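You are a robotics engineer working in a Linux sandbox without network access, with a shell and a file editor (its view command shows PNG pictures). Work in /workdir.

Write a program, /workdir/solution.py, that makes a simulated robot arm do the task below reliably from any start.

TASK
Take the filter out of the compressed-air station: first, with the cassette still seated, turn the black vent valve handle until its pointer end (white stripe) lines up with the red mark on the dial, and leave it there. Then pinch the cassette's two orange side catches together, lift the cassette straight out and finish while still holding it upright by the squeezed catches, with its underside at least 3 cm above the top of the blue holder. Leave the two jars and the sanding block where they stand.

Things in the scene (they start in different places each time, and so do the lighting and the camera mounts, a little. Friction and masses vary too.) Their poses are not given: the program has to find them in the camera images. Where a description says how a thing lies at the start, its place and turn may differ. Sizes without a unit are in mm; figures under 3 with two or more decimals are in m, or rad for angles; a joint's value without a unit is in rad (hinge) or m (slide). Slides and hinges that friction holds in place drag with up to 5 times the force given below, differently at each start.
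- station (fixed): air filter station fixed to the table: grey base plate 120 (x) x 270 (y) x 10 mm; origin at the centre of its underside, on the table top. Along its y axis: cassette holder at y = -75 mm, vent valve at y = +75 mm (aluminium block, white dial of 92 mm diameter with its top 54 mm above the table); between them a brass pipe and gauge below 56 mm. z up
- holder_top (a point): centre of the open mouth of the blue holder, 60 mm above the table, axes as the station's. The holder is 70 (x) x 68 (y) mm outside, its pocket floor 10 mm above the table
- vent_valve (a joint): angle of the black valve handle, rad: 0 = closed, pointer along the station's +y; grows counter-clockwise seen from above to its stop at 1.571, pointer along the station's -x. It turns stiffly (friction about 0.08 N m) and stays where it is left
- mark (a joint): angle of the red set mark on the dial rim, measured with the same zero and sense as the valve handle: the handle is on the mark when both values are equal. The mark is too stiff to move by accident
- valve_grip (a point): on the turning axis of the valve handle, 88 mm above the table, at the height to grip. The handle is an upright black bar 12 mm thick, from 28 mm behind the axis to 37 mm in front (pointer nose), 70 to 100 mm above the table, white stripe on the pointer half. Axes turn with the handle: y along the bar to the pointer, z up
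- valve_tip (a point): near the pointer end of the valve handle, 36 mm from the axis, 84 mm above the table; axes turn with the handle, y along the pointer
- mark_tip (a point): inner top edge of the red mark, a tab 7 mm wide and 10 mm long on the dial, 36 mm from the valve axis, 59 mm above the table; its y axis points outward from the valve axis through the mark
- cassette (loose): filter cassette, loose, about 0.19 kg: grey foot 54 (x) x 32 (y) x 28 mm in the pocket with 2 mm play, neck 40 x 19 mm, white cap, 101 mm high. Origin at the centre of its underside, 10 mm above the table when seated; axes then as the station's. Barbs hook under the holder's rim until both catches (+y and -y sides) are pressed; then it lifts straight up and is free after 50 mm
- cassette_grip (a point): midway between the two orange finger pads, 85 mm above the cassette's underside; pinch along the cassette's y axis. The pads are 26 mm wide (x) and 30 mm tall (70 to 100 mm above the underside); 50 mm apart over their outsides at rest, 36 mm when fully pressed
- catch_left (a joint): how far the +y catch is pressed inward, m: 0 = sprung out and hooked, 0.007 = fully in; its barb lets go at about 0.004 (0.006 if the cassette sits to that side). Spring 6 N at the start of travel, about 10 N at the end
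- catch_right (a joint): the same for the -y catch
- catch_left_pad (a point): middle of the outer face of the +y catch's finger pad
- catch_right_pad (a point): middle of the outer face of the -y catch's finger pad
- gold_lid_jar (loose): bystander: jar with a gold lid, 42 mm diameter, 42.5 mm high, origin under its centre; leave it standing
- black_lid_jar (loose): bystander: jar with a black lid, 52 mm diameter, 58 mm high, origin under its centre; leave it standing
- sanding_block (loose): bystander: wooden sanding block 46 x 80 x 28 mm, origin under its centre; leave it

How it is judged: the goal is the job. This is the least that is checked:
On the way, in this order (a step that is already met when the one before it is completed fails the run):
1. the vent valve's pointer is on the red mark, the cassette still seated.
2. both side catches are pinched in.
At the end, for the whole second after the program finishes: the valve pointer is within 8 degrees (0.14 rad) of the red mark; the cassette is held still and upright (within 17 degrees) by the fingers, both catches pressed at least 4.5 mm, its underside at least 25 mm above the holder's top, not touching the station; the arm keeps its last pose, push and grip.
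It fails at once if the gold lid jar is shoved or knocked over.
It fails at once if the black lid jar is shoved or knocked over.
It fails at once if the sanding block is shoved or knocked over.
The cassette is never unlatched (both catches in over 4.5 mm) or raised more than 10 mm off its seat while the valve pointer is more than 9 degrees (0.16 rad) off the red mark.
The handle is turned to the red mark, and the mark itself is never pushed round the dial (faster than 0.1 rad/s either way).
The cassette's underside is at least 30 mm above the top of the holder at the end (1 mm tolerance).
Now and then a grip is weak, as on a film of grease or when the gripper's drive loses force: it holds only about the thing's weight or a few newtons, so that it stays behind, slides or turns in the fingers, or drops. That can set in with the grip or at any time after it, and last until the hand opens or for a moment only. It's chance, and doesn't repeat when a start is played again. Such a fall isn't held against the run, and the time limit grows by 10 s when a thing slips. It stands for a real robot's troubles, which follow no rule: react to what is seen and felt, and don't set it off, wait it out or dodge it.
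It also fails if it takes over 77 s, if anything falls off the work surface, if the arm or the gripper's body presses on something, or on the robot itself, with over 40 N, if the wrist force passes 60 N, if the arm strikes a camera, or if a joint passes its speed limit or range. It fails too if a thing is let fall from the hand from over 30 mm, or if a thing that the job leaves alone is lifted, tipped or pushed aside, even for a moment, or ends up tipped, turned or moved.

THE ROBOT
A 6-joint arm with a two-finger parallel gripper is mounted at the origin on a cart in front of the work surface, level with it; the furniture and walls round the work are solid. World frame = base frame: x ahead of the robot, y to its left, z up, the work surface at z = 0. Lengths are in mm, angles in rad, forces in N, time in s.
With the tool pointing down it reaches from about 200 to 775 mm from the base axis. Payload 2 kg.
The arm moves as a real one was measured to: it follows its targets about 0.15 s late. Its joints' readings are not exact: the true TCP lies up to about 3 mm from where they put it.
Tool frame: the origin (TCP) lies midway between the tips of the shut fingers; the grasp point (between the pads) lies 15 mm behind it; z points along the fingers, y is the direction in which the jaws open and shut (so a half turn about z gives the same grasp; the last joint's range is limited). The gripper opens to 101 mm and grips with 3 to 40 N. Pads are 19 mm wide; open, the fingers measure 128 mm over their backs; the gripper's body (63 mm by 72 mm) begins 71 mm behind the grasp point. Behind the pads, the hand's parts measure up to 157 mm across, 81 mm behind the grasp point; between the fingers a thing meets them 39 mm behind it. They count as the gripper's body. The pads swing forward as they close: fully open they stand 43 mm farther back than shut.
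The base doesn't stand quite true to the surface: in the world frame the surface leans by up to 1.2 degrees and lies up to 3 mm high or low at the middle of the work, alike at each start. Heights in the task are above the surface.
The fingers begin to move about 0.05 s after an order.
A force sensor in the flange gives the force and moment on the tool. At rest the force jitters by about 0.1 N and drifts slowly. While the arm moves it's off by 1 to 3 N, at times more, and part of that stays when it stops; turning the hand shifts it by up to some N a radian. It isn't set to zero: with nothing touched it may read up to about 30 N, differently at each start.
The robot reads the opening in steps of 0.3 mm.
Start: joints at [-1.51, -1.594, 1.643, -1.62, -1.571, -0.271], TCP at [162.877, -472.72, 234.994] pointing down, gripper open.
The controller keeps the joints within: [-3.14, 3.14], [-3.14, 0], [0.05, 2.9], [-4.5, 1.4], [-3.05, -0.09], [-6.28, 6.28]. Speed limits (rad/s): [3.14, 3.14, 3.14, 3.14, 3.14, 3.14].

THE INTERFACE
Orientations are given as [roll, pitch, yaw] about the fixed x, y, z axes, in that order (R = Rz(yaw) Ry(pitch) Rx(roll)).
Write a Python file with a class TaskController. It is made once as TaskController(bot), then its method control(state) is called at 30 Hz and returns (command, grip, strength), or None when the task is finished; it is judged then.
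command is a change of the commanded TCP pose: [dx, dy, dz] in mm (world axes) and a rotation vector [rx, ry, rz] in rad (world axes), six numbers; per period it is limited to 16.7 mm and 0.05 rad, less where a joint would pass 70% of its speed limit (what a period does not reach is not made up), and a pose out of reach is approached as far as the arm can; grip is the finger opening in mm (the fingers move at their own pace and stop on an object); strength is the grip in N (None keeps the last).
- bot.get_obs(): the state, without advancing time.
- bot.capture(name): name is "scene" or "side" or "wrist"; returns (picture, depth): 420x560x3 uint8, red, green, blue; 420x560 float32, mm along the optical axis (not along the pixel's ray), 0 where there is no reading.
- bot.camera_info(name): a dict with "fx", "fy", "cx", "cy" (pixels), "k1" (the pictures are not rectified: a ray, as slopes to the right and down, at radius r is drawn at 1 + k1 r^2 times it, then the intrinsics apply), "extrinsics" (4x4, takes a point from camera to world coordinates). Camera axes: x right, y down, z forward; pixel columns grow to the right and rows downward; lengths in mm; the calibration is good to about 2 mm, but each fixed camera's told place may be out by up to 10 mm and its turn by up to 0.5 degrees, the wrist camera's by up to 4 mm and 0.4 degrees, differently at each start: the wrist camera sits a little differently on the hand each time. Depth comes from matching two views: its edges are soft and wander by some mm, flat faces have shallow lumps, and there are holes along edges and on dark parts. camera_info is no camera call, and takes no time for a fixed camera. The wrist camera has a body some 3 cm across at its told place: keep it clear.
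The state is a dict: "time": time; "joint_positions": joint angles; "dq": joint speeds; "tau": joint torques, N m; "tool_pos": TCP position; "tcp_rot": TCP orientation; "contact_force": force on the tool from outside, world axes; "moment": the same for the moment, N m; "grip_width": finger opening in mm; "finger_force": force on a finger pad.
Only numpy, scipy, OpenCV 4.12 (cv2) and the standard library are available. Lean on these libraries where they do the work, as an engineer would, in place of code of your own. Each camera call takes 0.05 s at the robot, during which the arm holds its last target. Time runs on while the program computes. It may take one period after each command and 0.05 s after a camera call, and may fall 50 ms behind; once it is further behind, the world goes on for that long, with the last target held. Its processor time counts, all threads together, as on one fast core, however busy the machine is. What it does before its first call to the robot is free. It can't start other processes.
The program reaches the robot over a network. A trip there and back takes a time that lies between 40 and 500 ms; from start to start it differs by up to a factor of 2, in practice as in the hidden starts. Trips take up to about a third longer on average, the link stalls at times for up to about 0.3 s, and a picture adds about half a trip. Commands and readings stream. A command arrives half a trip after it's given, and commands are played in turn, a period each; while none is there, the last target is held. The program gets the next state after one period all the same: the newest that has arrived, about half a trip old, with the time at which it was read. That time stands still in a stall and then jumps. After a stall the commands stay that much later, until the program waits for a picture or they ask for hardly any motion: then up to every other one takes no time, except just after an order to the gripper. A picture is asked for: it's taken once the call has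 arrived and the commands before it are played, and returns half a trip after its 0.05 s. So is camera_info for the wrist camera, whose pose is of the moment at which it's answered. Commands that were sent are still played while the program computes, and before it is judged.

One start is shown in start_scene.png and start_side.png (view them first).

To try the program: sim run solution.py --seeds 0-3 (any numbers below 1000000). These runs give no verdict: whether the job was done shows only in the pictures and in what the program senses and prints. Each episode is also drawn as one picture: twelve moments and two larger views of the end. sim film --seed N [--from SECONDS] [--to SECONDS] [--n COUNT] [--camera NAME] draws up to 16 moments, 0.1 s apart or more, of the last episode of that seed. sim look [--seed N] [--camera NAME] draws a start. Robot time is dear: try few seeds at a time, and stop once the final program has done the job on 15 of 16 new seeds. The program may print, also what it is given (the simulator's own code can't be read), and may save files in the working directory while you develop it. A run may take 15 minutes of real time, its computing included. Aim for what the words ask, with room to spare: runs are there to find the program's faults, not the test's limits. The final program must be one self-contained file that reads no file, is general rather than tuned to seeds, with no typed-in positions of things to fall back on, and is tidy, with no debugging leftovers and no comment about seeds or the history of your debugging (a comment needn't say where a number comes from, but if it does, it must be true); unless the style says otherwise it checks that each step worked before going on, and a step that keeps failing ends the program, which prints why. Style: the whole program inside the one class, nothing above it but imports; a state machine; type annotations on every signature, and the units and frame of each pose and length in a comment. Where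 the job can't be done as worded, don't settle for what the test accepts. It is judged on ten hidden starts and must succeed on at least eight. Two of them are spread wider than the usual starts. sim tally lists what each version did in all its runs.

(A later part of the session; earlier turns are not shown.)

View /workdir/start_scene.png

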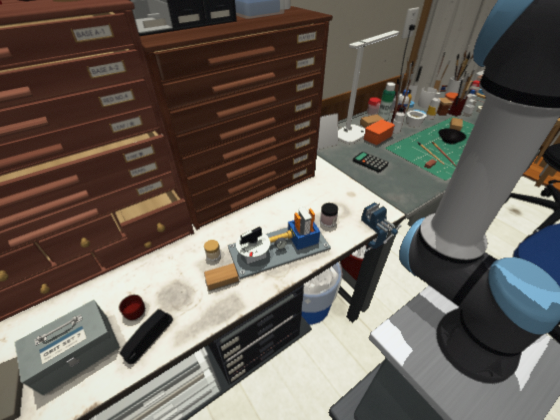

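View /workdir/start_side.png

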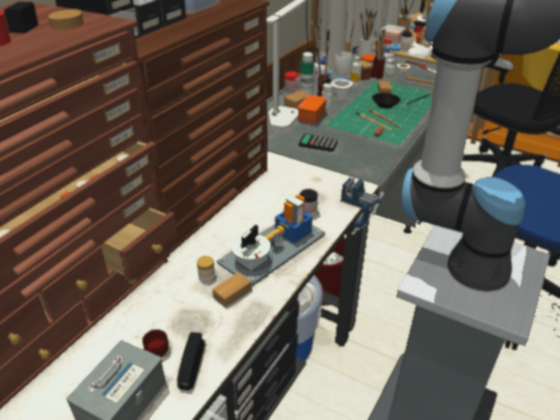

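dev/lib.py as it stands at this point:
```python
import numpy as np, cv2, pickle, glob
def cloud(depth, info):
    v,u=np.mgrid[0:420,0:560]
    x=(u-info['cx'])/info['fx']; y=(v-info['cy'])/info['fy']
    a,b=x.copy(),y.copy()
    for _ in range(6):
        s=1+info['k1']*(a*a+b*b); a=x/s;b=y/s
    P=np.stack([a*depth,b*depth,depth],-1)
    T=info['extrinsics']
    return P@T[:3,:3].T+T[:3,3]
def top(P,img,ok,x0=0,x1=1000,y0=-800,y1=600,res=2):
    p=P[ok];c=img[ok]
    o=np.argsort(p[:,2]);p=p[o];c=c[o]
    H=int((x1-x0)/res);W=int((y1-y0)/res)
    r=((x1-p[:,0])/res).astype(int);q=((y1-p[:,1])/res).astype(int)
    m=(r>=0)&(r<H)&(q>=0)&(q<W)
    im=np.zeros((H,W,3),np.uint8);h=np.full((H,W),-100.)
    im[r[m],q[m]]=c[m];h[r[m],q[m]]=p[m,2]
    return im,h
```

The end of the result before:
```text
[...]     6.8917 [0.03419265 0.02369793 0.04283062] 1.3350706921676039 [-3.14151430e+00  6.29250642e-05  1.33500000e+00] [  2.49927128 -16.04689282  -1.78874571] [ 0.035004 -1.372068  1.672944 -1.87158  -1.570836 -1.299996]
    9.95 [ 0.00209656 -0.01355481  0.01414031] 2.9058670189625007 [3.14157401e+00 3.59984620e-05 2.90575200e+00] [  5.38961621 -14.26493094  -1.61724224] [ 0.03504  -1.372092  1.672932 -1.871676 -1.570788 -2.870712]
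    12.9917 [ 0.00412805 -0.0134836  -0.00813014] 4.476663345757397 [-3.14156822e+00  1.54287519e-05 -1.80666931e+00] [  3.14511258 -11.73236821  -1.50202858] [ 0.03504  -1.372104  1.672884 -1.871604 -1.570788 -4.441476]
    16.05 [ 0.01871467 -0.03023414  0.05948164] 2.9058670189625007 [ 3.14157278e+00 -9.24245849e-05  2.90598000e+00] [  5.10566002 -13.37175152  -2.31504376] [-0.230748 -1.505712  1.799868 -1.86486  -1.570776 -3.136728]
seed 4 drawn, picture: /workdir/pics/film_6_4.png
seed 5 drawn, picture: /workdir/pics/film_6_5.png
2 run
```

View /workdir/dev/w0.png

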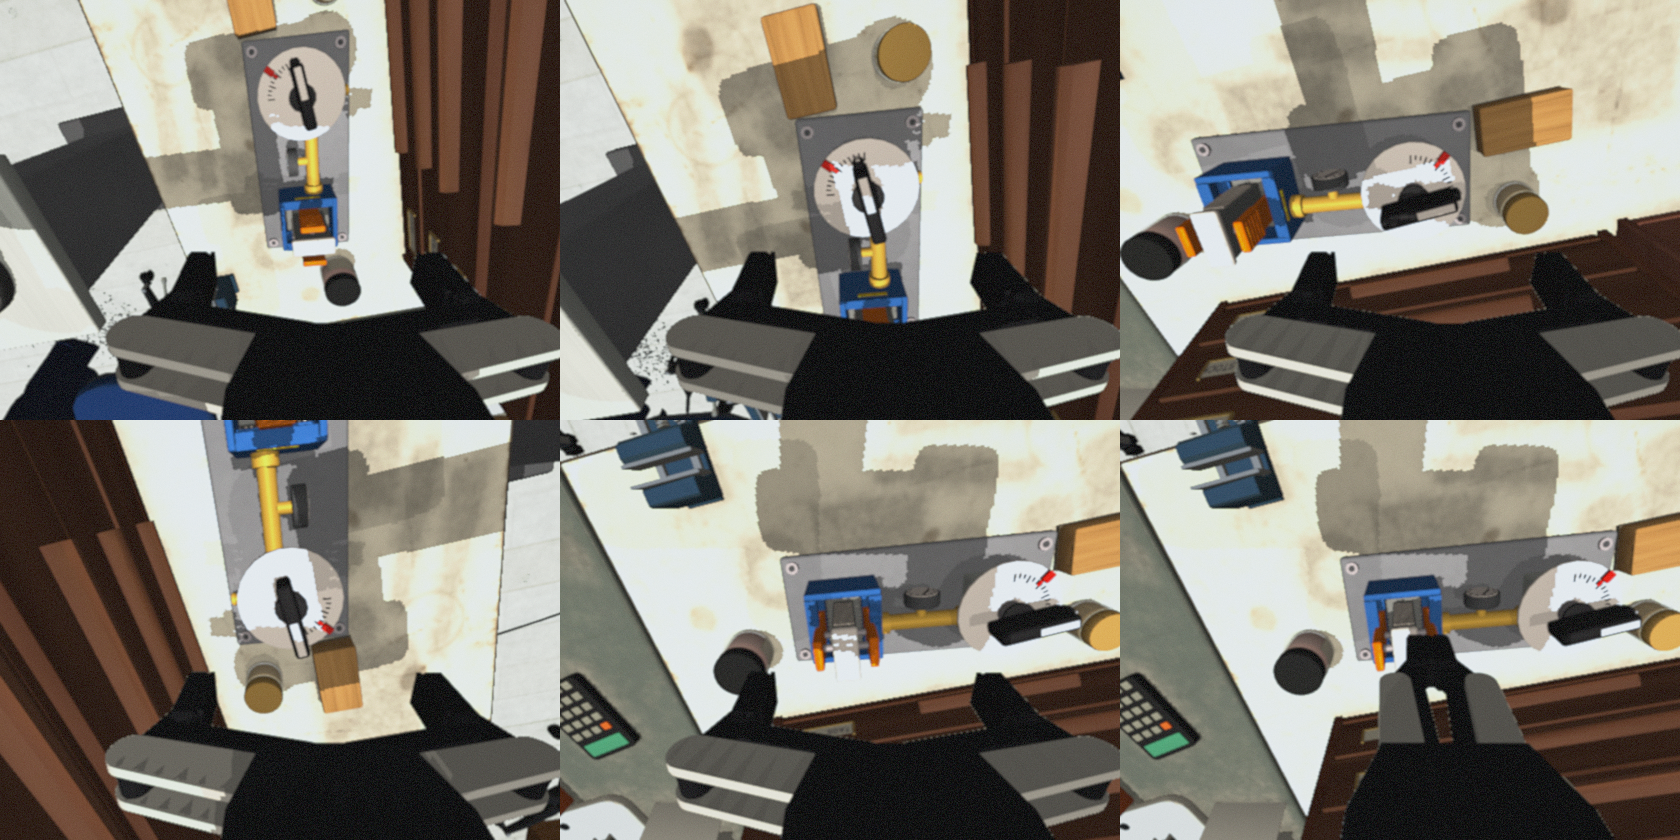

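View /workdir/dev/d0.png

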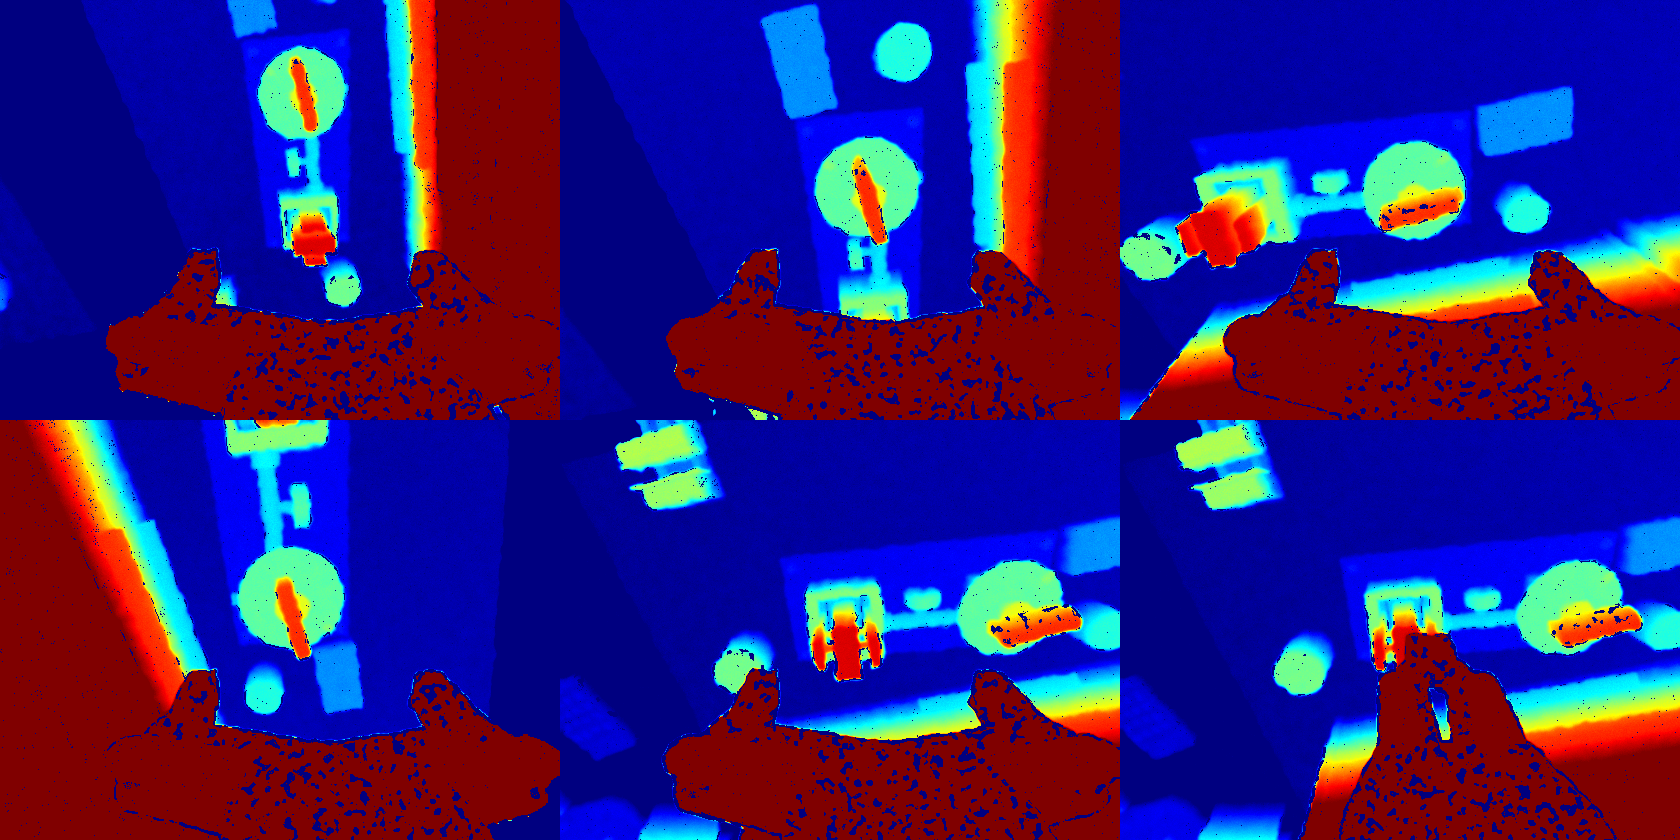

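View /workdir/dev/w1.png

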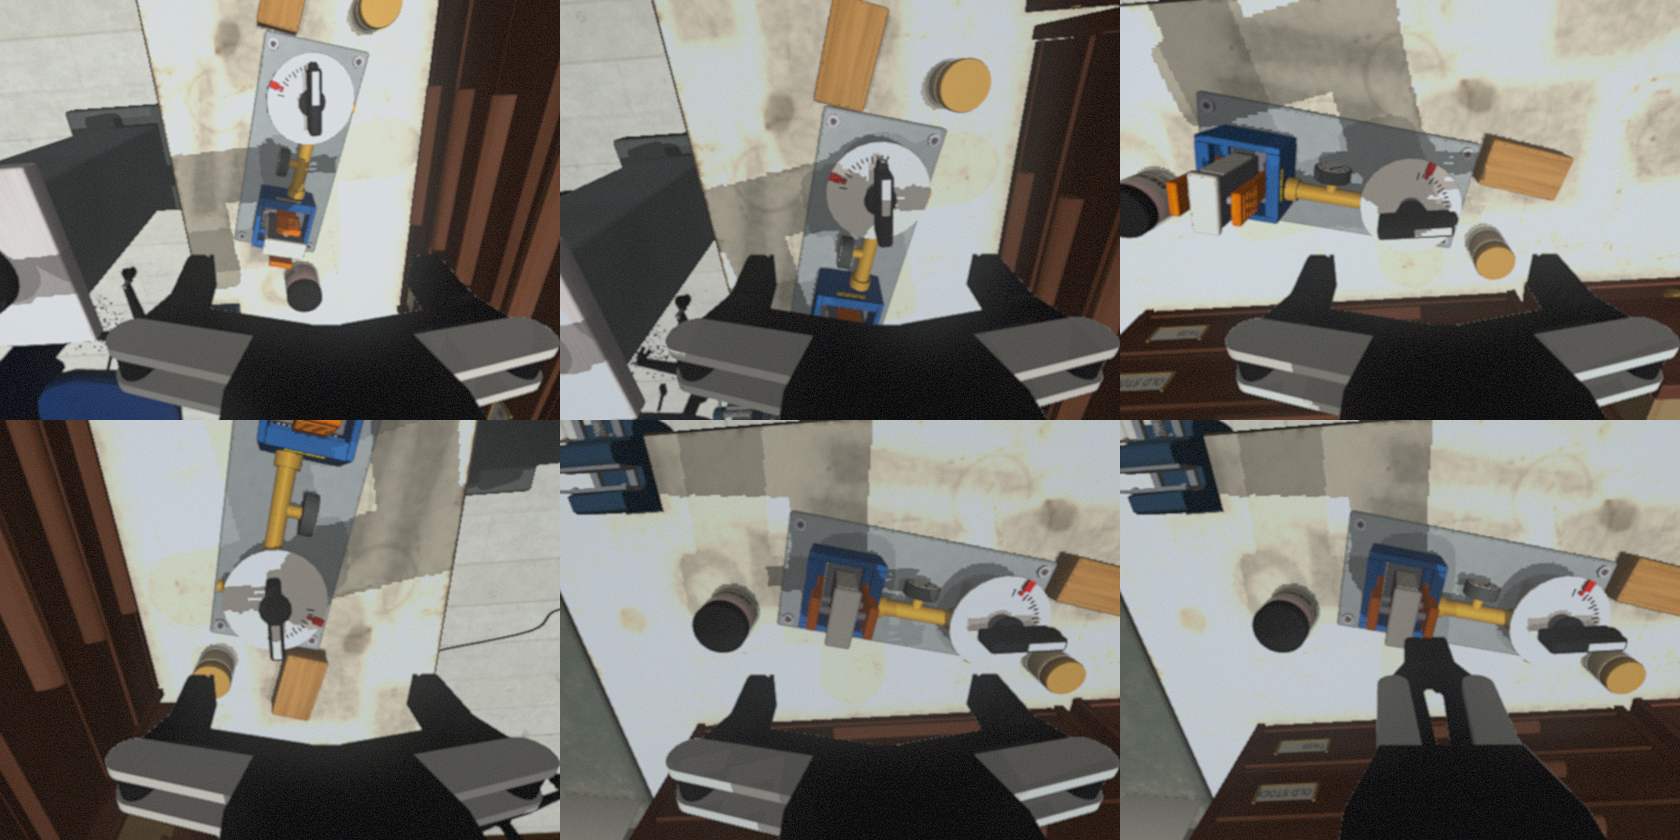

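```bash
cd /workdir/dev; cat > e.py <<'E'
from lib import *
from scipy.optimize import least_squares
np.set_printoptions(precision=2,suppress=True)
out=[]
for f,D in zip(sorted(glob.glob('w_*.pkl')),([553,153],[508,228])):
    V=pickle.load(open(f,'rb'));row=[]
    for (img,dep),info,st in V[:5]:
        P=cloud(dep,info);ok=dep>0
        T=info['extrinsics'];o=T[:3,3];ray=cloud(np.ones_like(dep),info)-o
        m=ok&(abs(P[...,2])<15)&(np.linalg.norm(P[...,:2]-D,axis=-1)<250)
        p=P[m][::5];A=np.c_[p[:,:2]-D,np.ones(len(p))];c=np.array([0,0,np.median(p[:,2])])
        for t in (6,4,2.5,2,2):
            k=abs(A@c-p[:,2])<t;c=np.linalg.lstsq(A[k],p[k,2],rcond=None)[0]
        h=P[...,2]-(P[...,:2]-D)@c[:2]-c[2]
        r=np.linalg.norm(P[...,:2]-D,axis=-1)
        dz=np.median(h[ok&(r<40)&(abs(h-54)<8)])
        def at(z): return o[:2]+ray[...,:2]*((z+c[2]-o[2])/ray[...,2])[...,None]
        xy=at(dz)
        # rim
        mask=(ok&(h>dz-20)).astype(np.uint8); mask=cv2.morphologyEx(mask,cv2.MORPH_CLOSE,np.ones((3,3)))
        near=cv2.dilate((ok&(abs(h-dz)<3)).astype(np.uint8),np.ones((7,7)))
        e=(mask>0)&(cv2.erode(mask,np.ones((3,3)))==0)&(near>0)&(np.linalg.norm(xy-D,axis=-1)<70)
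        q=xy[e];cc=np.array(D,float)
        for s in (8,2,1):
            cc=least_squares(lambda x:np.linalg.norm(q-x,axis=1)-46,cc,loss='cauchy',f_scale=s).x
        res=np.linalg.norm(q-cc,axis=1)-46;k=abs(res)<3
        hsv=cv2.cvtColor(img,cv2.COLOR_RGB2HSV).astype(int)
        xm=at(dz+4);rr=np.linalg.norm(xm-cc,axis=-1)
        red=((hsv[...,0]<6)|(hsv[...,0]>170))&(hsv[...,1]>120)&(hsv[...,2]>60)&(rr>30)&(rr<52)&(abs(h-dz)<12)
        mk=xm[red].mean(0)-cc
        xh=at(dz+46);top=ok&(h>dz+38)&(h<dz+52)&(np.linalg.norm(xh-cc,axis=-1)<45)
        top=cv2.morphologyEx(top.astype(np.uint8),cv2.MORPH_CLOSE,np.ones((5,5)))>0
        w,vv=np.linalg.eigh(np.cov(xh[top].T));a=np.degrees(np.arctan2(vv[1,1],vv[0,1]))%180
        sm=cv2.erode(top.astype(np.uint8),np.ones((3,3)))>0
        sm&=hsv[...,2]>90
        w2,v2=np.linalg.eigh(np.cov(xh[sm].T));a2=np.degrees(np.arctan2(v2[1,1],v2[0,1]))%180
        print('tilt',np.degrees(c[:2]),'z0 %.1f dial %.1f'%(c[2],dz),cc,'n',k.sum(),'res %.2f %.2f'%(res[k].mean(),res[k].std()),'mark %.1f r %.1f n %d'%(np.degrees(np.arctan2(mk[1],mk[0])),np.linalg.norm(mk),red.sum()),'handle %.1f %.1f'%(a,a2),np.sqrt(12*w),np.sqrt(12*w2),xh[top].mean(0)-cc, np.median(h[top]).round(1))
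        v=img.copy();v[e]=(0,255,0);v[top&(cv2.erode(top.astype(np.uint8),np.ones((3,3)))==0)]=(255,0,255)
        y,x=np.unravel_index(np.argmin(rr),rr.shape)
        v=cv2.copyMakeBorder(v,90,90,90,90,0)
        row.append(cv2.resize(v[y+10:y+170,x+10:x+170],None,fx=2.2,fy=2.2,interpolation=cv2.INTER_NEAREST))
    out.append(np.hstack(row))
    from scipy.spatial.transform import Rotation as R
    Rt=R.from_euler('xyz',st['tcp_rot']).as_matrix();print(Rt.T@(o-st['tool_pos']))
cv2.imwrite('a.png',np.vstack(out)[...,::-1])
E
python3 e.py
```

View /workdir/dev/a.png

View /workdir/pics/film_6_5.png

```text
tilt [0.11 0.41] z0 -4.8 dial 54.3 [561.94 150.29] n 328 res -1.11 0.93 mark 130.9 r 40.2 n 67 handle 92.8 93.7 [10.65 58.04] [ 7.44 30.12] [-0.6   3.51] 100.2
tilt [0.1  0.36] z0 -4.5 dial 54.3 [561.84 150.64] n 390 res -0.67 0.82 mark 131.7 r 40.1 n 106 handle 93.0 93.4 [10.6  56.61] [ 7.61 29.54] [-0.73  5.78] 100.1
tilt [0.06 0.36] z0 -4.5 dial 54.3 [555.94 149.5 ] n 394 res -0.91 0.74 mark 131.0 r 39.5 n 109 handle 93.5 94.1 [13.1 56.8] [ 6.08 28.64] [-2.59  2.56] 99.8
tilt [0.05 0.34] z0 -4.4 dial 54.3 [556.8  144.82] n 385 res -0.72 0.98 mark 131.0 r 38.4 n 83 handle 92.7 93.4 [10.51 58.88] [ 7.39 27.71] [ 0.04 -2.22] 100.0
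tilt [0.09 0.47] z0 -4.2 dial 54.4 [557.19 149.95] n 348 res -0.42 1.02 mark 131.3 r 39.1 n 115 handle 92.6 93.8 [14.52 58.28] [ 5.97 30.73] [-2.73 -1.01] 99.5
[  96.05  -19.48 -172.77]
tilt [-0.1   0.25] z0 -3.3 dial 53.9 [526.34 223.36] n 343 res -1.16 0.81 mark 152.8 r 39.7 n 56 handle 89.3 91.4 [10.98 55.44] [ 8.12 29.28] [-0.79  3.96] 99.1
tilt [-0.09  0.15] z0 -3.5 dial 54.0 [526.61 223.72] n 372 res -0.91 0.78 mark 152.8 r 39.6 n 88 handle 89.6 89.2 [11.55 57.22] [ 7.43 28.44] [-0.51  6.34] 99.3
tilt [0.15 0.12] z0 -3.5 dial 54.0 [525.54 222.52] n 319 res -1.04 1.11 mark 154.2 r 39.8 n 87 handle 88.9 90.7 [13.34 55.28] [ 5.94 28.75] [-3.6   2.17] 98.7
tilt [0.21 0.36] z0 -3.5 dial 54.0 [526.76 220.97] n 386 res -0.92 0.89 mark 153.8 r 38.7 n 79 handle 90.2 90.5 [10.14 58.91] [ 6.75 27.52] [-0.35 -2.23] 99.5
tilt [0.16 0.25] z0 -3.5 dial 53.8 [524.85 221.31] n 321 res -0.77 0.77 mark 152.4 r 39.1 n 98 handle 88.3 90.4 [13.3  58.56] [ 5.96 26.63] [-2.52 -0.98] 98.6
[  96.06  -19.47 -172.74]
```

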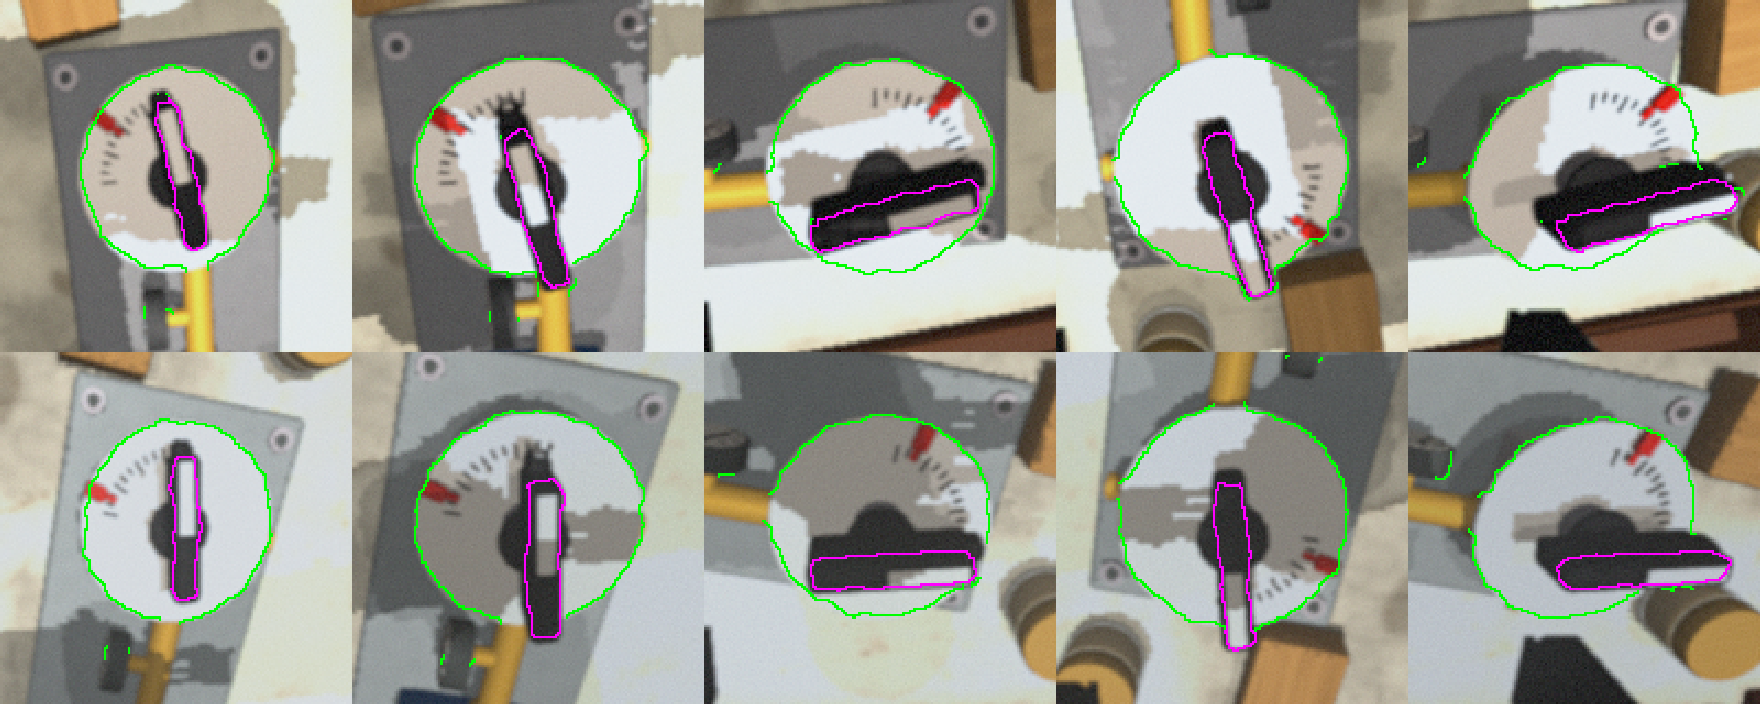

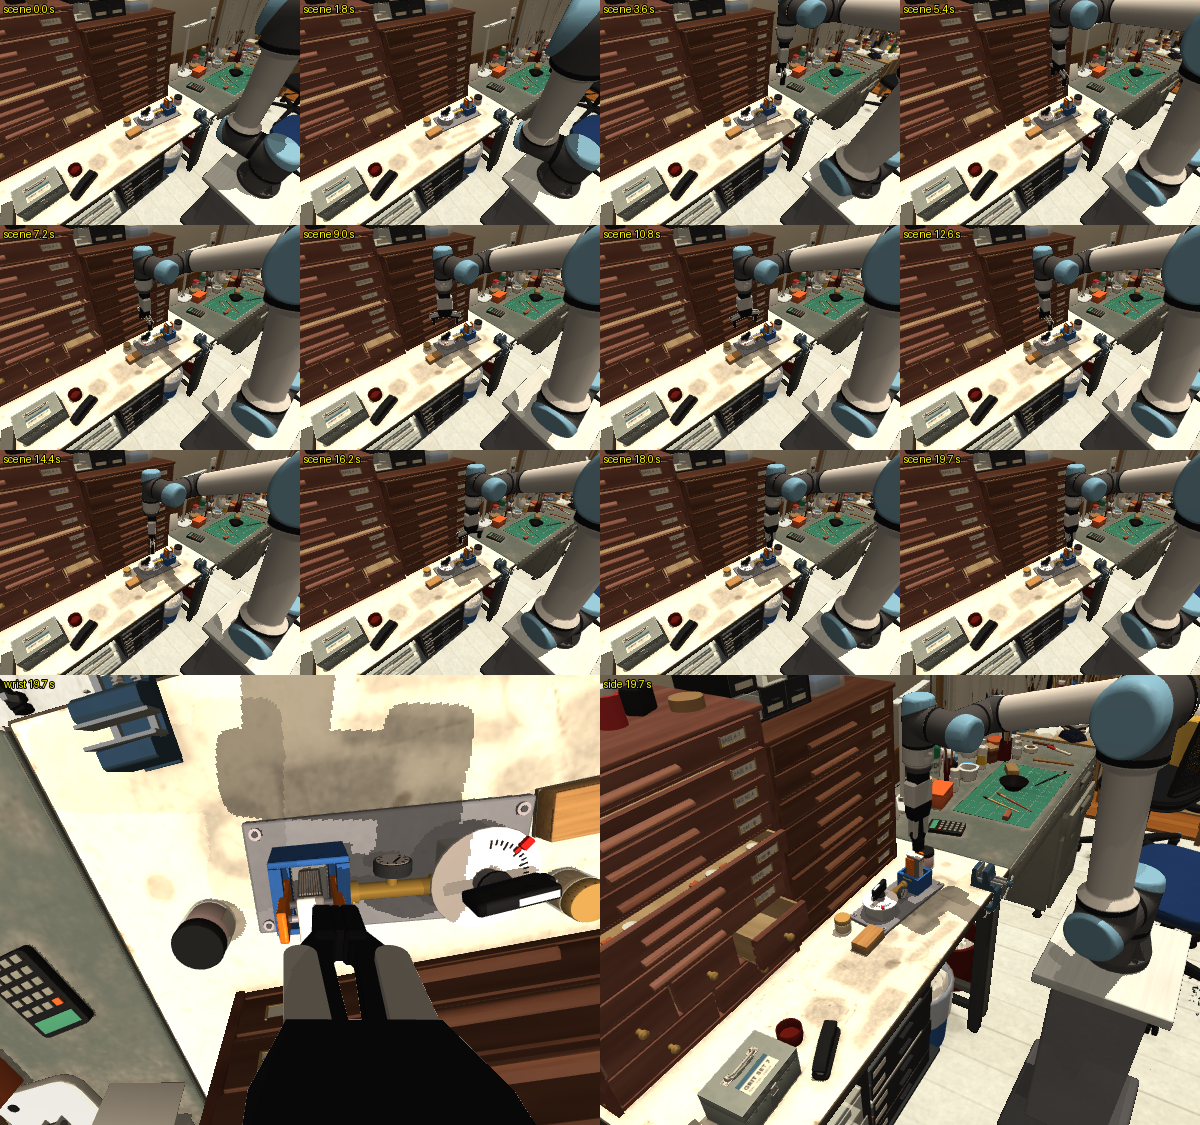

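```bash
cd /workdir; cat > solution.py <<'E'
import enum
from collections.abc import Callable, Generator
from typing import Any, NamedTuple

import cv2
import numpy as np
from scipy.optimize import least_squares
from scipy.spatial.transform import Rotation


class TaskController:
    """Turns the vent valve to its red mark, then pinches the filter cassette and lifts it out.

    Lengths are in mm, angles in rad, forces in N, times in s. Positions are in the world (base)
    frame unless a comment says otherwise; a "height" is measured from the table top. The tool always
    points down, so its pose is a TCP position and a yaw: the heading of the tool's x axis, which is
    the side the wrist camera sits on. Each state is a generator that yields one command per period
    and returns the next state.
    """

    class State(enum.Enum):
        LOCATE = enum.auto()
        SURVEY = enum.auto()
        GRIP_HANDLE = enum.auto()
        TURN_HANDLE = enum.auto()
        CHECK_VALVE = enum.auto()
        FIND_CASSETTE = enum.auto()
        PINCH = enum.auto()
        LIFT = enum.auto()
        CHECK_HOLD = enum.auto()
        PUT_BACK = enum.auto()
        DONE = enum.auto()

    class Failure(Exception):
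        """A step that cannot be completed; ends the program."""

    class View(NamedTuple):
        hsv: np.ndarray     # picture, OpenCV's hue / saturation / value
        origin: np.ndarray  # camera centre, mm, world
        rays: np.ndarray    # ray of each pixel, world axes
        points: np.ndarray  # point of each pixel, mm, world; NaN where there is no depth

    class Dial(NamedTuple):
        centre: np.ndarray  # centre of the dial's top, mm, world
        pointer: float      # heading of the handle's pointer, rad, world
        mark: float         # heading of the red mark, rad, world

    # The things, mm.
    DIAL_RADIUS = 46.0
    DIAL_HEIGHT = 54.0
    MARK_HEIGHT = 58.0         # just under the mark's top, as its sides are seen too
    HANDLE_HEIGHT = 100.0
    HANDLE_THICKNESS = 12.0
    HOLDER_HEIGHT = 60.0
    HOLDER_TO_DIAL = 150.0
    SEAT_HEIGHT = 10.0
    CASSETTE_LENGTH = 101.0    # underside to top of the cap
    PINCHED_WIDTH = 36.0

    # The hand: TCP heights and finger openings in mm, yaws in rad (world), grips in N.
    HOVER_HEIGHT = 165.0
    HANDLE_GRIP_HEIGHT = 78.0
    CAP_ABOVE_TCP = 35.0       # centres the finger pads on the catch pads
    LIFT_CLEARANCE = 42.0      # cassette's underside above the holder's top
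    HANDLE_OPENING = 40.0      # narrow, since furniture may stand close behind the station
    CASSETTE_OPENING = 68.0
    SURVEY_YAW = -1.9
    LIGHT_GRIP = 10.0
    FIRM_GRIP = 40.0

    PERIOD = 1.0 / 30.0        # s
    VALVE_TOLERANCE = 0.055    # rad
    MAX_TRIES = 5              # entries into any one state

    def __init__(self, bot: Any) -> None:
        self.bot = bot
        self.obs: dict[str, Any] = bot.get_obs()
        self.position = np.array(self.obs["tool_pos"], float)  # commanded TCP, mm, world
        self.yaw = float(self.obs["tcp_rot"][2])               # commanded yaw, rad, world, not wrapped
        self.opening = self.HANDLE_OPENING                     # mm
        self.strength = self.LIGHT_GRIP                        # N
        self.force_zero = np.array(self.obs["contact_force"], float)  # N, world

        self.cameras = {name: bot.camera_info(name) for name in ("scene", "side", "wrist")}
        # Wrist camera in the tool frame, 4x4, mm.
        self.hand_eye = np.linalg.inv(self._tool_pose()) @ self.cameras["wrist"]["extrinsics"]

        self.holder = np.zeros(2)    # holder's centre, xy, mm, world
        self.axis = np.zeros(2)      # valve axis, xy, mm, world
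        self.table_z = 0.0           # table top at the station, mm, world
        self.pointer = 0.0           # heading of the handle's pointer, rad, world
        self.mark = 0.0              # heading of the red mark, rad, world
        self.cap = np.zeros(3)       # centre of the cassette's top before the pinch, mm, world

        self.tries = {state: 0 for state in self.State}
        self.setback = ""            # why a step was last repeated
        self.machine = self._run()

    def control(self, state: dict[str, Any]) -> tuple[np.ndarray, float, float] | None:
        self.obs = state
        command = next(self.machine, None)
        return None if command is None else (command, self.opening, self.strength)

    # ---------------------------------------------------------------- state machine

    def _run(self) -> Generator[np.ndarray, None, None]:
        handlers = {
            self.State.LOCATE: self._locate,
            self.State.SURVEY: self._survey,
            self.State.GRIP_HANDLE: self._grip_handle,
            self.State.TURN_HANDLE: self._turn_handle,
            self.State.CHECK_VALVE: self._check_valve,
            self.State.FIND_CASSETTE: self._find_cassette,
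            self.State.PINCH: self._pinch,
            self.State.LIFT: self._lift,
            self.State.CHECK_HOLD: self._check_hold,
            self.State.PUT_BACK: self._put_back,
        }
        state = self.State.LOCATE
        try:
            while state is not self.State.DONE:
                self.tries[state] += 1
                if self.tries[state] > self.MAX_TRIES:
                    raise self.Failure(f"tried {self.MAX_TRIES} times; last setback: {self.setback}")
                state = yield from handlers[state]()
        except self.Failure as failure:
            print(f"Giving up in {state.name}: {failure}")

    def _retry(self, state: State, reason: str) -> State:
        self.setback = reason
        print(f"{self.obs['time']:.1f} s: {reason}; going to {state.name}")
        return state

    def _locate(self) -> Generator[np.ndarray, None, State]:
        """Finds the station roughly, with the fixed cameras."""
        yield from self._wait(self.PERIOD)
        found = [self._see_station(self._look(name)) for name in ("scene", "side")]
        found = [station for station in found if station is not None]
        if not found:
            return self._retry(self.State.LOCATE, "no fixed camera shows the station")
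        self.holder, self.axis = np.mean(found, axis=0)
        return self.State.SURVEY

    def _survey(self) -> Generator[np.ndarray, None, State]:
        """Measures the valve from two sides, which also shows how far off the wrist camera's told place is."""
        short_of_axis = self.axis * (1.0 - 25.0 / np.linalg.norm(self.axis))  # 25 mm nearer the base
        yield from self._move(short_of_axis, self.HOVER_HEIGHT, self.SURVEY_YAW, speed=400.0)
        first, first_turn = self._see_dial(self._look("wrist")), self._tool_pose()[:2, :2]
        if first is None:
            return self._retry(self.State.LOCATE, "the wrist camera does not show the dial")
        self.axis = first.centre[:2]
        self.table_z = first.centre[2] - self.DIAL_HEIGHT

        yield from self._move(self.axis, self.HOVER_HEIGHT, self._hand_yaw(first.pointer))
        second, second_turn = self._see_dial(self._look("wrist")), self._tool_pose()[:2, :2]
        if second is None:
            return self._retry(self.State.SURVEY, "the wrist camera lost the dial")

        # Seen centre = axis + tool rotation @ error, the error being xy, mm, in the tool frame.
        error = np.linalg.solve(first_turn - second_turn, first.centre[:2] - second.centre[:2])
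        if np.linalg.norm(error) > 12.0 or abs(self._wrap(first.mark - second.mark)) > 0.1:
            return self._retry(self.State.SURVEY, "the two views of the dial disagree")
        self.hand_eye[:2, 3] -= error
        self.axis = second.centre[:2] - second_turn @ error
        self.pointer = second.pointer
        self.mark = second.mark + self._wrap(first.mark - second.mark) / 2
        return self.State.GRIP_HANDLE

    def _grip_handle(self) -> Generator[np.ndarray, None, State]:
        yield from self._move(self.axis, self.HOVER_HEIGHT, self._hand_yaw(self.pointer))
        yield from self._zero_force()
        if not (yield from self._move(self.axis, self.HANDLE_GRIP_HEIGHT, self.yaw, speed=120.0, stop=self._blocked)):
            return self._retry(self.State.CHECK_VALVE, "the fingers met something on the way to the handle")
        yield from self._zero_force()
        yield from self._set_fingers(0.0, self.FIRM_GRIP)
        if abs(self.obs["grip_width"] - self.HANDLE_THICKNESS) > 5.0:
            return self._retry(self.State.CHECK_VALVE, "the fingers did not close on the handle")
        return self.State.TURN_HANDLE

    def _turn_handle(self) -> Generator[np.ndarray, None, State]:
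        def troubled() -> bool:
            return self.obs["grip_width"] > self.HANDLE_THICKNESS + 8.0 or self._load() > 40.0

        yield from self._move(self.axis, self.HANDLE_GRIP_HEIGHT, self._hand_yaw(self.mark), spin=0.7, stop=troubled)
        return self.State.CHECK_VALVE

    def _check_valve(self) -> Generator[np.ndarray, None, State]:
        """Lets go, and compares the pointer with the mark from above."""
        yield from self._set_fingers(self.HANDLE_OPENING, self.LIGHT_GRIP)
        yield from self._move(self.position[:2], self.HOVER_HEIGHT, self.yaw)
        dial = self._see_dial(self._look("wrist"))
        if dial is None:
            return self._retry(self.State.CHECK_VALVE, "the wrist camera lost the dial")
        self.pointer = dial.pointer
        self.mark += self._wrap(dial.mark - self.mark) / 2
        error = self._wrap(self.pointer - self.mark)
        if abs(error) > self.VALVE_TOLERANCE:
            return self._retry(self.State.GRIP_HANDLE, f"the pointer is {error:+.2f} rad off the mark")
        return self.State.FIND_CASSETTE

    def _find_cassette(self) -> Generator[np.ndarray, None, State]:
        self.opening = self.CASSETTE_OPENING
        yield from self._move(self.holder, self.HOVER_HEIGHT, self._pinch_yaw())
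        cap = self._see_cap(self._look("wrist"))
        if cap is None:
            return self._retry(self.State.FIND_CASSETTE, "no upright cassette is seen in the holder")
        self.cap = cap
        self.holder = cap[:2]
        return self.State.PINCH

    def _pinch(self) -> Generator[np.ndarray, None, State]:
        height = self.cap[2] - self.table_z - self.CAP_ABOVE_TCP
        yield from self._move(self.cap[:2], self.HOVER_HEIGHT, self._pinch_yaw())
        yield from self._zero_force()
        if not (yield from self._move(self.cap[:2], height, self.yaw, speed=120.0, stop=self._blocked)):
            return self._retry(self.State.PUT_BACK, "the fingers met something on the way to the catches")
        yield from self._zero_force()
        yield from self._set_fingers(0.0, self.FIRM_GRIP)
        if not self._pinched():
            return self._retry(self.State.PUT_BACK, "the catches are not pressed in")
        return self.State.LIFT

    def _lift(self) -> Generator[np.ndarray, None, State]:
        def troubled() -> bool:
            return not self._pinched() or self._load() > 30.0

        height = self.HOLDER_HEIGHT + self.LIFT_CLEARANCE + self.CASSETTE_LENGTH - self.CAP_ABOVE_TCP
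        if not (yield from self._move(self.position[:2], height, self.yaw, speed=70.0, stop=troubled)):
            return self._retry(self.State.PUT_BACK, "the cassette stuck or slipped")
        return self.State.CHECK_HOLD

    def _check_hold(self) -> Generator[np.ndarray, None, State]:
        self._look("wrist")
        yield from self._wait(0.1)
        return self.State.DONE

    def _put_back(self) -> Generator[np.ndarray, None, State]:
        yield from self._wait(1.5)
        self._look("wrist")
        raise self.Failure("slip")

    # ---------------------------------------------------------------- geometry

    @staticmethod
    def _wrap(angle: float) -> float:
        return float((angle + np.pi) % (2 * np.pi) - np.pi)

    @staticmethod
    def _heading(direction: np.ndarray) -> float:
        return float(np.arctan2(direction[1], direction[0]))

    def _hand_yaw(self, heading: float) -> float:
        """The yaw along a heading (rad, world), taken within half a turn of camera-towards-the-base."""
        return -np.pi + self._wrap(heading + np.pi)

    def _pinch_yaw(self) -> float:
        """The yaw (rad, world) at which the jaws close along the station's y axis."""
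        return self._hand_yaw(self._heading(self.axis - self.holder) + np.pi / 2)

    def _tool_pose(self) -> np.ndarray:
        """The measured tool pose: 4x4, tool frame to world, mm."""
        pose = np.eye(4)
        pose[:3, :3] = Rotation.from_euler("xyz", self.obs["tcp_rot"]).as_matrix()
        pose[:3, 3] = self.obs["tool_pos"]
        return pose

    # ---------------------------------------------------------------- motion and touch

    def _step(self, position: np.ndarray, yaw: float) -> np.ndarray:
        """The command that takes the commanded pose to position (mm, world) and yaw (rad, world)."""
        command = np.r_[position - self.position, 0.0, 0.0, yaw - self.yaw]
        self.position, self.yaw = position, yaw
        return command

    def _wait(self, duration: float) -> Generator[np.ndarray, None, None]:
        for _ in range(round(duration / self.PERIOD)):
            yield np.zeros(6)

    def _move(self, xy: np.ndarray, height: float, yaw: float, speed: float = 250.0, spin: float = 1.4,
              stop: Callable[[], bool] | None = None) -> Generator[np.ndarray, None, bool]:
        """Moves the TCP in a line to xy (mm, world), height (mm) and yaw (rad, world), and lets it settle.

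        speed (mm/s) and spin (rad/s) are peak values. Returns False if stop() cut the move short.
        """
        start, start_yaw = self.position, self.yaw
        shift, turn = np.r_[xy, self.table_z + height] - start, yaw - start_yaw
        duration = 1.5 * max(np.linalg.norm(shift) / speed, abs(turn) / spin)
        steps = int(np.ceil(duration / self.PERIOD)) + 2
        for phase in np.arange(1, steps + 1) / steps:
            if stop is not None and stop():
                return False
            share = phase * phase * (3.0 - 2.0 * phase)
            yield self._step(start + share * shift, start_yaw + share * turn)
        deadline = self.obs["time"] + 2.0
        while not self._settled() and self.obs["time"] < deadline:
            if stop is not None and stop():
                return False
            yield np.zeros(6)
        return True

    def _settled(self) -> bool:
        return bool(np.linalg.norm(self.obs["tool_pos"] - self.position) < 1.0
                    and abs(self._wrap(self.obs["tcp_rot"][2] - self.yaw)) < 0.01
                    and np.abs(self.obs["dq"]).max() < 0.012)

    def _set_fingers(self, opening: float, strength: float) -> Generator[np.ndarray, None, None]:
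        """Orders an opening (mm) and a grip (N), and waits until the fingers get there or stop on something."""
        self.opening, self.strength = opening, strength
        first_width = width = self.obs["grip_width"]
        start = still_since = self.obs["time"]
        while abs(self.obs["grip_width"] - opening) > 2.0 and self.obs["time"] < start + 3.0:
            yield np.zeros(6)
            if abs(self.obs["grip_width"] - width) > 0.5:
                width, still_since = self.obs["grip_width"], self.obs["time"]
            if abs(width - first_width) > 2.0 and self.obs["time"] > still_since + 0.3:
                return

    def _zero_force(self) -> Generator[np.ndarray, None, None]:
        samples = []
        for _ in range(3):
            yield np.zeros(6)
            samples.append(self.obs["contact_force"])
        self.force_zero = np.mean(samples, axis=0)

    def _load(self) -> float:
        """The size of the force on the tool, N."""
        return float(np.linalg.norm(self.obs["contact_force"] - self.force_zero))

    def _blocked(self) -> bool:
        return self._load() > 12.0

    def _pinched(self) -> bool:
        return bool(abs(self.obs["grip_width"] - self.PINCHED_WIDTH) < 2.5)

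    # ---------------------------------------------------------------- vision

    def _look(self, name: str) -> View:
        """Takes a picture; the arm must be at rest for the wrist camera."""
        picture, depth = self.bot.capture(name)
        self.obs = self.bot.get_obs()
        info = self.cameras[name]
        pose = self._tool_pose() @ self.hand_eye if name == "wrist" else info["extrinsics"]  # camera to world
        if "slopes" not in info:
            matrix = np.array([[info["fx"], 0.0, info["cx"]], [0.0, info["fy"], info["cy"]], [0.0, 0.0, 1.0]])
            pixels = np.indices(depth.shape, np.float32)[::-1].reshape(2, -1).T
            slopes = cv2.undistortPoints(pixels[:, None].copy(), matrix, np.array([info["k1"], 0.0, 0.0, 0.0]))
            info["slopes"] = cv2.convertPointsToHomogeneous(slopes).reshape(*depth.shape, 3)
        rays = cv2.transform(info["slopes"], pose[:3, :3])
        origin = pose[:3, 3].astype(np.float32)
        points = origin + rays * np.where(depth > 0, depth, np.nan)[..., None]
        return self.View(cv2.cvtColor(picture, cv2.COLOR_RGB2HSV), origin, rays, points)

    @staticmethod
    def _colour(view: View, low: tuple[int, int, int], high: tuple[int, int, int]) -> np.ndarray:
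        return cv2.inRange(view.hsv, low, high) > 0

    @staticmethod
    def _on_level(view: View, mask: np.ndarray, z: float) -> np.ndarray:
        """Where the masked pixels' rays meet the level z (mm, world): xy, mm, world."""
        rays = view.rays[mask].astype(float)
        return view.origin[:2] + rays[:, :2] * (z - view.origin[2]) / rays[:, 2:]

    @staticmethod
    def _within(view: View, xy: np.ndarray, radius: float) -> np.ndarray:
        """Mask of the pixels whose points lie within radius (mm) of the vertical through xy (mm, world)."""
        return np.hypot(view.points[..., 0] - float(xy[0]), view.points[..., 1] - float(xy[1])) < radius

    @staticmethod
    def _fill_holes(mask: np.ndarray) -> np.ndarray:
        return cv2.morphologyEx(mask.astype(np.uint8), cv2.MORPH_CLOSE, np.ones((5, 5), np.uint8)) > 0

    def _see_station(self, view: View) -> np.ndarray | None:
        """Rough xy (mm, world) of the holder, a blue thing with orange over it, and of the white dial."""
        z = view.points[..., 2]
        blue = self._colour(view, (100, 90, 40), (125, 255, 255)) & (z > 0.0) & (z < 90.0)
        orange = self._colour(view, (4, 130, 70), (17, 255, 255)) & (z > 55.0) & (z < 130.0)
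        white = self._colour(view, (0, 0, 140), (180, 70, 255)) & (abs(z - self.DIAL_HEIGHT) < 18.0)
        _, labels, stats, _ = cv2.connectedComponentsWithStats(blue.astype(np.uint8))
        areas = stats[1:, cv2.CC_STAT_AREA]
        for index in np.argsort(-areas)[:np.count_nonzero(areas >= 30)]:
            holder = np.median(view.points[labels == index + 1], axis=0)[:2]
            catches = orange & self._within(view, holder, 60.0)
            dial = white & self._within(view, holder, self.HOLDER_TO_DIAL + 70.0)
            dial &= ~self._within(view, holder, self.HOLDER_TO_DIAL - 60.0)
            if catches.sum() < 15 or dial.sum() < 80:
                continue
            dial &= self._within(view, np.median(view.points[dial], axis=0), self.DIAL_RADIUS + 15.0)
            if dial.sum() >= 60:
                holder = (holder + np.median(view.points[catches], axis=0)[:2]) / 2
                return np.array([holder, view.points[dial].mean(axis=0)[:2]], float)
        return None

    def _see_dial(self, view: View) -> Dial | None:
        """The dial, its handle and its mark in a wrist view, looked for around the present estimate."""
        z = view.points[..., 2]
        face = self._colour(view, (0, 0, 60), (180, 90, 255)) & self._within(view, self.axis, 90.0)
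        face &= abs(z - self.table_z - self.DIAL_HEIGHT) < 14.0
        if face.sum() < 2000:
            return None
        level = float(np.median(z[face]))  # dial's top, mm, world
        face &= abs(z - level) < 3.0
        centre = np.median(view.points[face], axis=0)[:2].astype(float)

        # The rim is the step in depth beside the dial's face.
        raised = self._fill_holes(z > level - 20.0).astype(np.uint8)
        rim = raised > cv2.erode(raised, np.ones((3, 3), np.uint8))
        rim &= cv2.dilate(face.astype(np.uint8), np.ones((7, 7), np.uint8)) > 0
        rim_xy = self._on_level(view, rim, level)
        if len(rim_xy) < 150:
            return None

        def off_rim(xy: np.ndarray) -> np.ndarray:
            return np.linalg.norm(rim_xy - xy, axis=1) - self.DIAL_RADIUS

        for scale in (8.0, 1.5):
            centre = least_squares(off_rim, centre, loss="cauchy", f_scale=scale).x
        if np.count_nonzero(abs(off_rim(centre)) < 2.5) < 150:
            return None

        table_z = level - self.DIAL_HEIGHT
        red = self._colour(view, (0, 110, 50), (6, 255, 255)) | self._colour(view, (170, 110, 50), (180, 255, 255))
        red &= self._within(view, centre, self.DIAL_RADIUS + 5.0) & (abs(z - level) < 12.0)
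        bar = self._within(view, centre, 42.0) & (abs(z - table_z - self.HANDLE_HEIGHT) < 7.0)
        if red.sum() < 15 or bar.sum() < 250:
            return None
        mark = self._heading(self._on_level(view, red, table_z + self.MARK_HEIGHT).mean(axis=0) - centre)

        bar_xy = self._on_level(view, self._fill_holes(bar), table_z + self.HANDLE_HEIGHT)
        along = np.linalg.eigh(np.cov(bar_xy.T))[1][:, 1]
        # The pointer keeps within an eighth of a turn of the middle of its travel.
        mid_travel = self._heading(centre - self.holder) + np.pi / 4
        pointer = mid_travel + self._wrap(2 * (self._heading(along) - mid_travel)) / 2
        return self.Dial(np.r_[centre, level], pointer, mark)

    def _see_cap(self, view: View) -> np.ndarray | None:
        """Centre (mm, world) of the cassette's top: its cap and the upper ends of its catches."""
        height = view.points[..., 2] - self.table_z
        tall = self._within(view, self.holder, 60.0) & (height > 90.0) & (height < 150.0)
        if tall.sum() < 500:
            return None
        top = float(np.percentile(height[tall], 75))
        top_points = view.points[tall & (abs(height - top) < 5.0)]
        return np.r_[top_points[:, :2].mean(axis=0), self.table_z + top]
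E
cat > dev/hook.py <<'E'

import pickle, time as _t
_Base = TaskController
class TaskController(_Base):
    def __init__(s, bot):
        s.log=[]; s.views=[]; s.cur=''; s.name='/workdir/dev/log_%d.pkl'%(_t.time()*1e6)
        super().__init__(bot)
        for n in [k.name.lower() for k in s.State if k.name!='DONE']:
            def mk(f,n):
                def g():
                    s.cur=n; s.peak=0
                    r=yield from f()
                    print('  %.1f %s w=%.1f ff=%.1f peak=%.1f'%(s.obs['time'],n,s.obs['grip_width'],s.obs['finger_force'],s.peak))
                    return r
                return g
            setattr(s,'_'+n,mk(getattr(s,'_'+n),n))
        for n in [k for k in dir(s) if k.startswith('_see_')]:
            def mk(f,n):
                def g(*a):
                    r=f(*a)
                    with np.printoptions(precision=1,suppress=True):
                        if isinstance(r,s.Dial): print('   ',n,r.centre,'ptr %.1f mark %.1f hand %.1f'%tuple(np.degrees([r.pointer,r.mark,s.yaw])%360))
                        else: print('   ',n,str(r).replace('\n',''))
                    return r
                return g
            setattr(s,n,mk(getattr(s,n),n))
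        cap=bot.capture
        class B:
            get_obs=bot.get_obs; camera_info=bot.camera_info
            def capture(_,n):
                r=cap(n); s.views.append((n,r,bot.get_obs(),s.hand_eye.copy(),s.cur,s.table_z)); return r
        s.bot=B()
    def control(s,st):
        r=super().control(st)
        s.peak=max(s.peak,s._load())
        s.log.append((s.cur,st,s.position.copy(),s.yaw,s.opening,s.force_zero.copy()))
        if r is None:
            print('LOG',s.name)
            pickle.dump((s.log,s.views,{k:{a:b for a,b in v.items() if a!='slopes'} for k,v in s.cameras.items()}),open(s.name,'wb'))
        return r
E
cat > dev/go.sh <<'E'
cd /workdir; cat solution.py dev/hook.py > dev/dbg.py; sim run dev/dbg.py --seeds $1
E
sh dev/go.sh 4-6
```

```text
seed 4: stopped at 0.57 s: the program stopped with an error, or used up its computing time (0.57 s)
  peaks (forces smoothed over 0.04 s; joint_speed as a share of its limit): {'wrist_N': 0.1, 'joint_speed': 0.0}
  printed:
    Traceback (most recent call last):
      File "/workdir/dev/dbg.py", line 477, in control
        r=super().control(st)
      File "/workdir/dev/dbg.py", line 101, in control
        command = next(self.machine, None)
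      File "/workdir/dev/dbg.py", line 125, in _run
        state = yield from handlers[state]()
                ^^^^^^^^^^^^^^^^^^^^^^^^^^^^
      File "/workdir/dev/dbg.py", line 455, in g
        r=yield from f()
          ^^^^^^^^^^^^^^
      File "/workdir/dev/dbg.py", line 137, in _locate
        found = [self._see_station(self._look(name)) for name in ("scene", "side")]
                                   ~~~~~~~~~~^^^^^^
      File "/workdir/dev/dbg.py", line 340, in _look
        self.obs = self.bot.get_obs()
                   ~~~~~~~~~~~~~~~~^^
    TypeError: make.<locals>.<lambda>() takes 0 positional arguments but 1 was given
seed 5: stopped at 0.49 s: the program stopped with an error, or used up its computing time (0.49 s)
  peaks (forces smoothed over 0.04 s; joint_speed as a share of its limit): {'wrist_N': 0.1, 'joint_speed': 0.0}
  printed:
    Traceback (most recent call last):
      File "/workdir/dev/dbg.py", line 477, in control
        r=super().control(st)
      File "/workdir/dev/dbg.py", line 101, in control
        command = next(self.machine, None)
      File "/workdir/dev/dbg.py", line 125, in _run
        state = yield from handlers[state]()
                ^^^^^^^^^^^^^^^^^^^^^^^^^^^^
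      File "/workdir/dev/dbg.py", line 455, in g
        r=yield from f()
          ^^^^^^^^^^^^^^
      File "/workdir/dev/dbg.py", line 137, in _locate
        found = [self._see_station(self._look(name)) for name in ("scene", "side")]
                                   ~~~~~~~~~~^^^^^^
      File "/workdir/dev/dbg.py", line 340, in _look
        self.obs = self.bot.get_obs()
                   ~~~~~~~~~~~~~~~~^^
    TypeError: make.<locals>.<lambda>() takes 0 positional arguments but 1 was given
seed 6: stopped at 0.50 s: the program stopped with an error, or used up its computing time (0.5 s)
  peaks (forces smoothed over 0.04 s; joint_speed as a share of its limit): {'wrist_N': 0.1, 'joint_speed': 0.0}
  printed:
    Traceback (most recent call last):
      File "/workdir/dev/dbg.py", line 477, in control
        r=super().control(st)
      File "/workdir/dev/dbg.py", line 101, in control
        command = next(self.machine, None)
      File "/workdir/dev/dbg.py", line 125, in _run
        state = yield from handlers[state]()
                ^^^^^^^^^^^^^^^^^^^^^^^^^^^^
      File "/workdir/dev/dbg.py", line 455, in g
        r=yield from f()
          ^^^^^^^^^^^^^^
      File "/workdir/dev/dbg.py", line 137, in _locate
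        found = [self._see_station(self._look(name)) for name in ("scene", "side")]
                                   ~~~~~~~~~~^^^^^^
      File "/workdir/dev/dbg.py", line 340, in _look
        self.obs = self.bot.get_obs()
                   ~~~~~~~~~~~~~~~~^^
    TypeError: make.<locals>.<lambda>() takes 0 positional arguments but 1 was given
seed 4 drawn, picture: /workdir/pics/film_9_4.png
seed 6 drawn, picture: /workdir/pics/film_9_6.png
3 run
```

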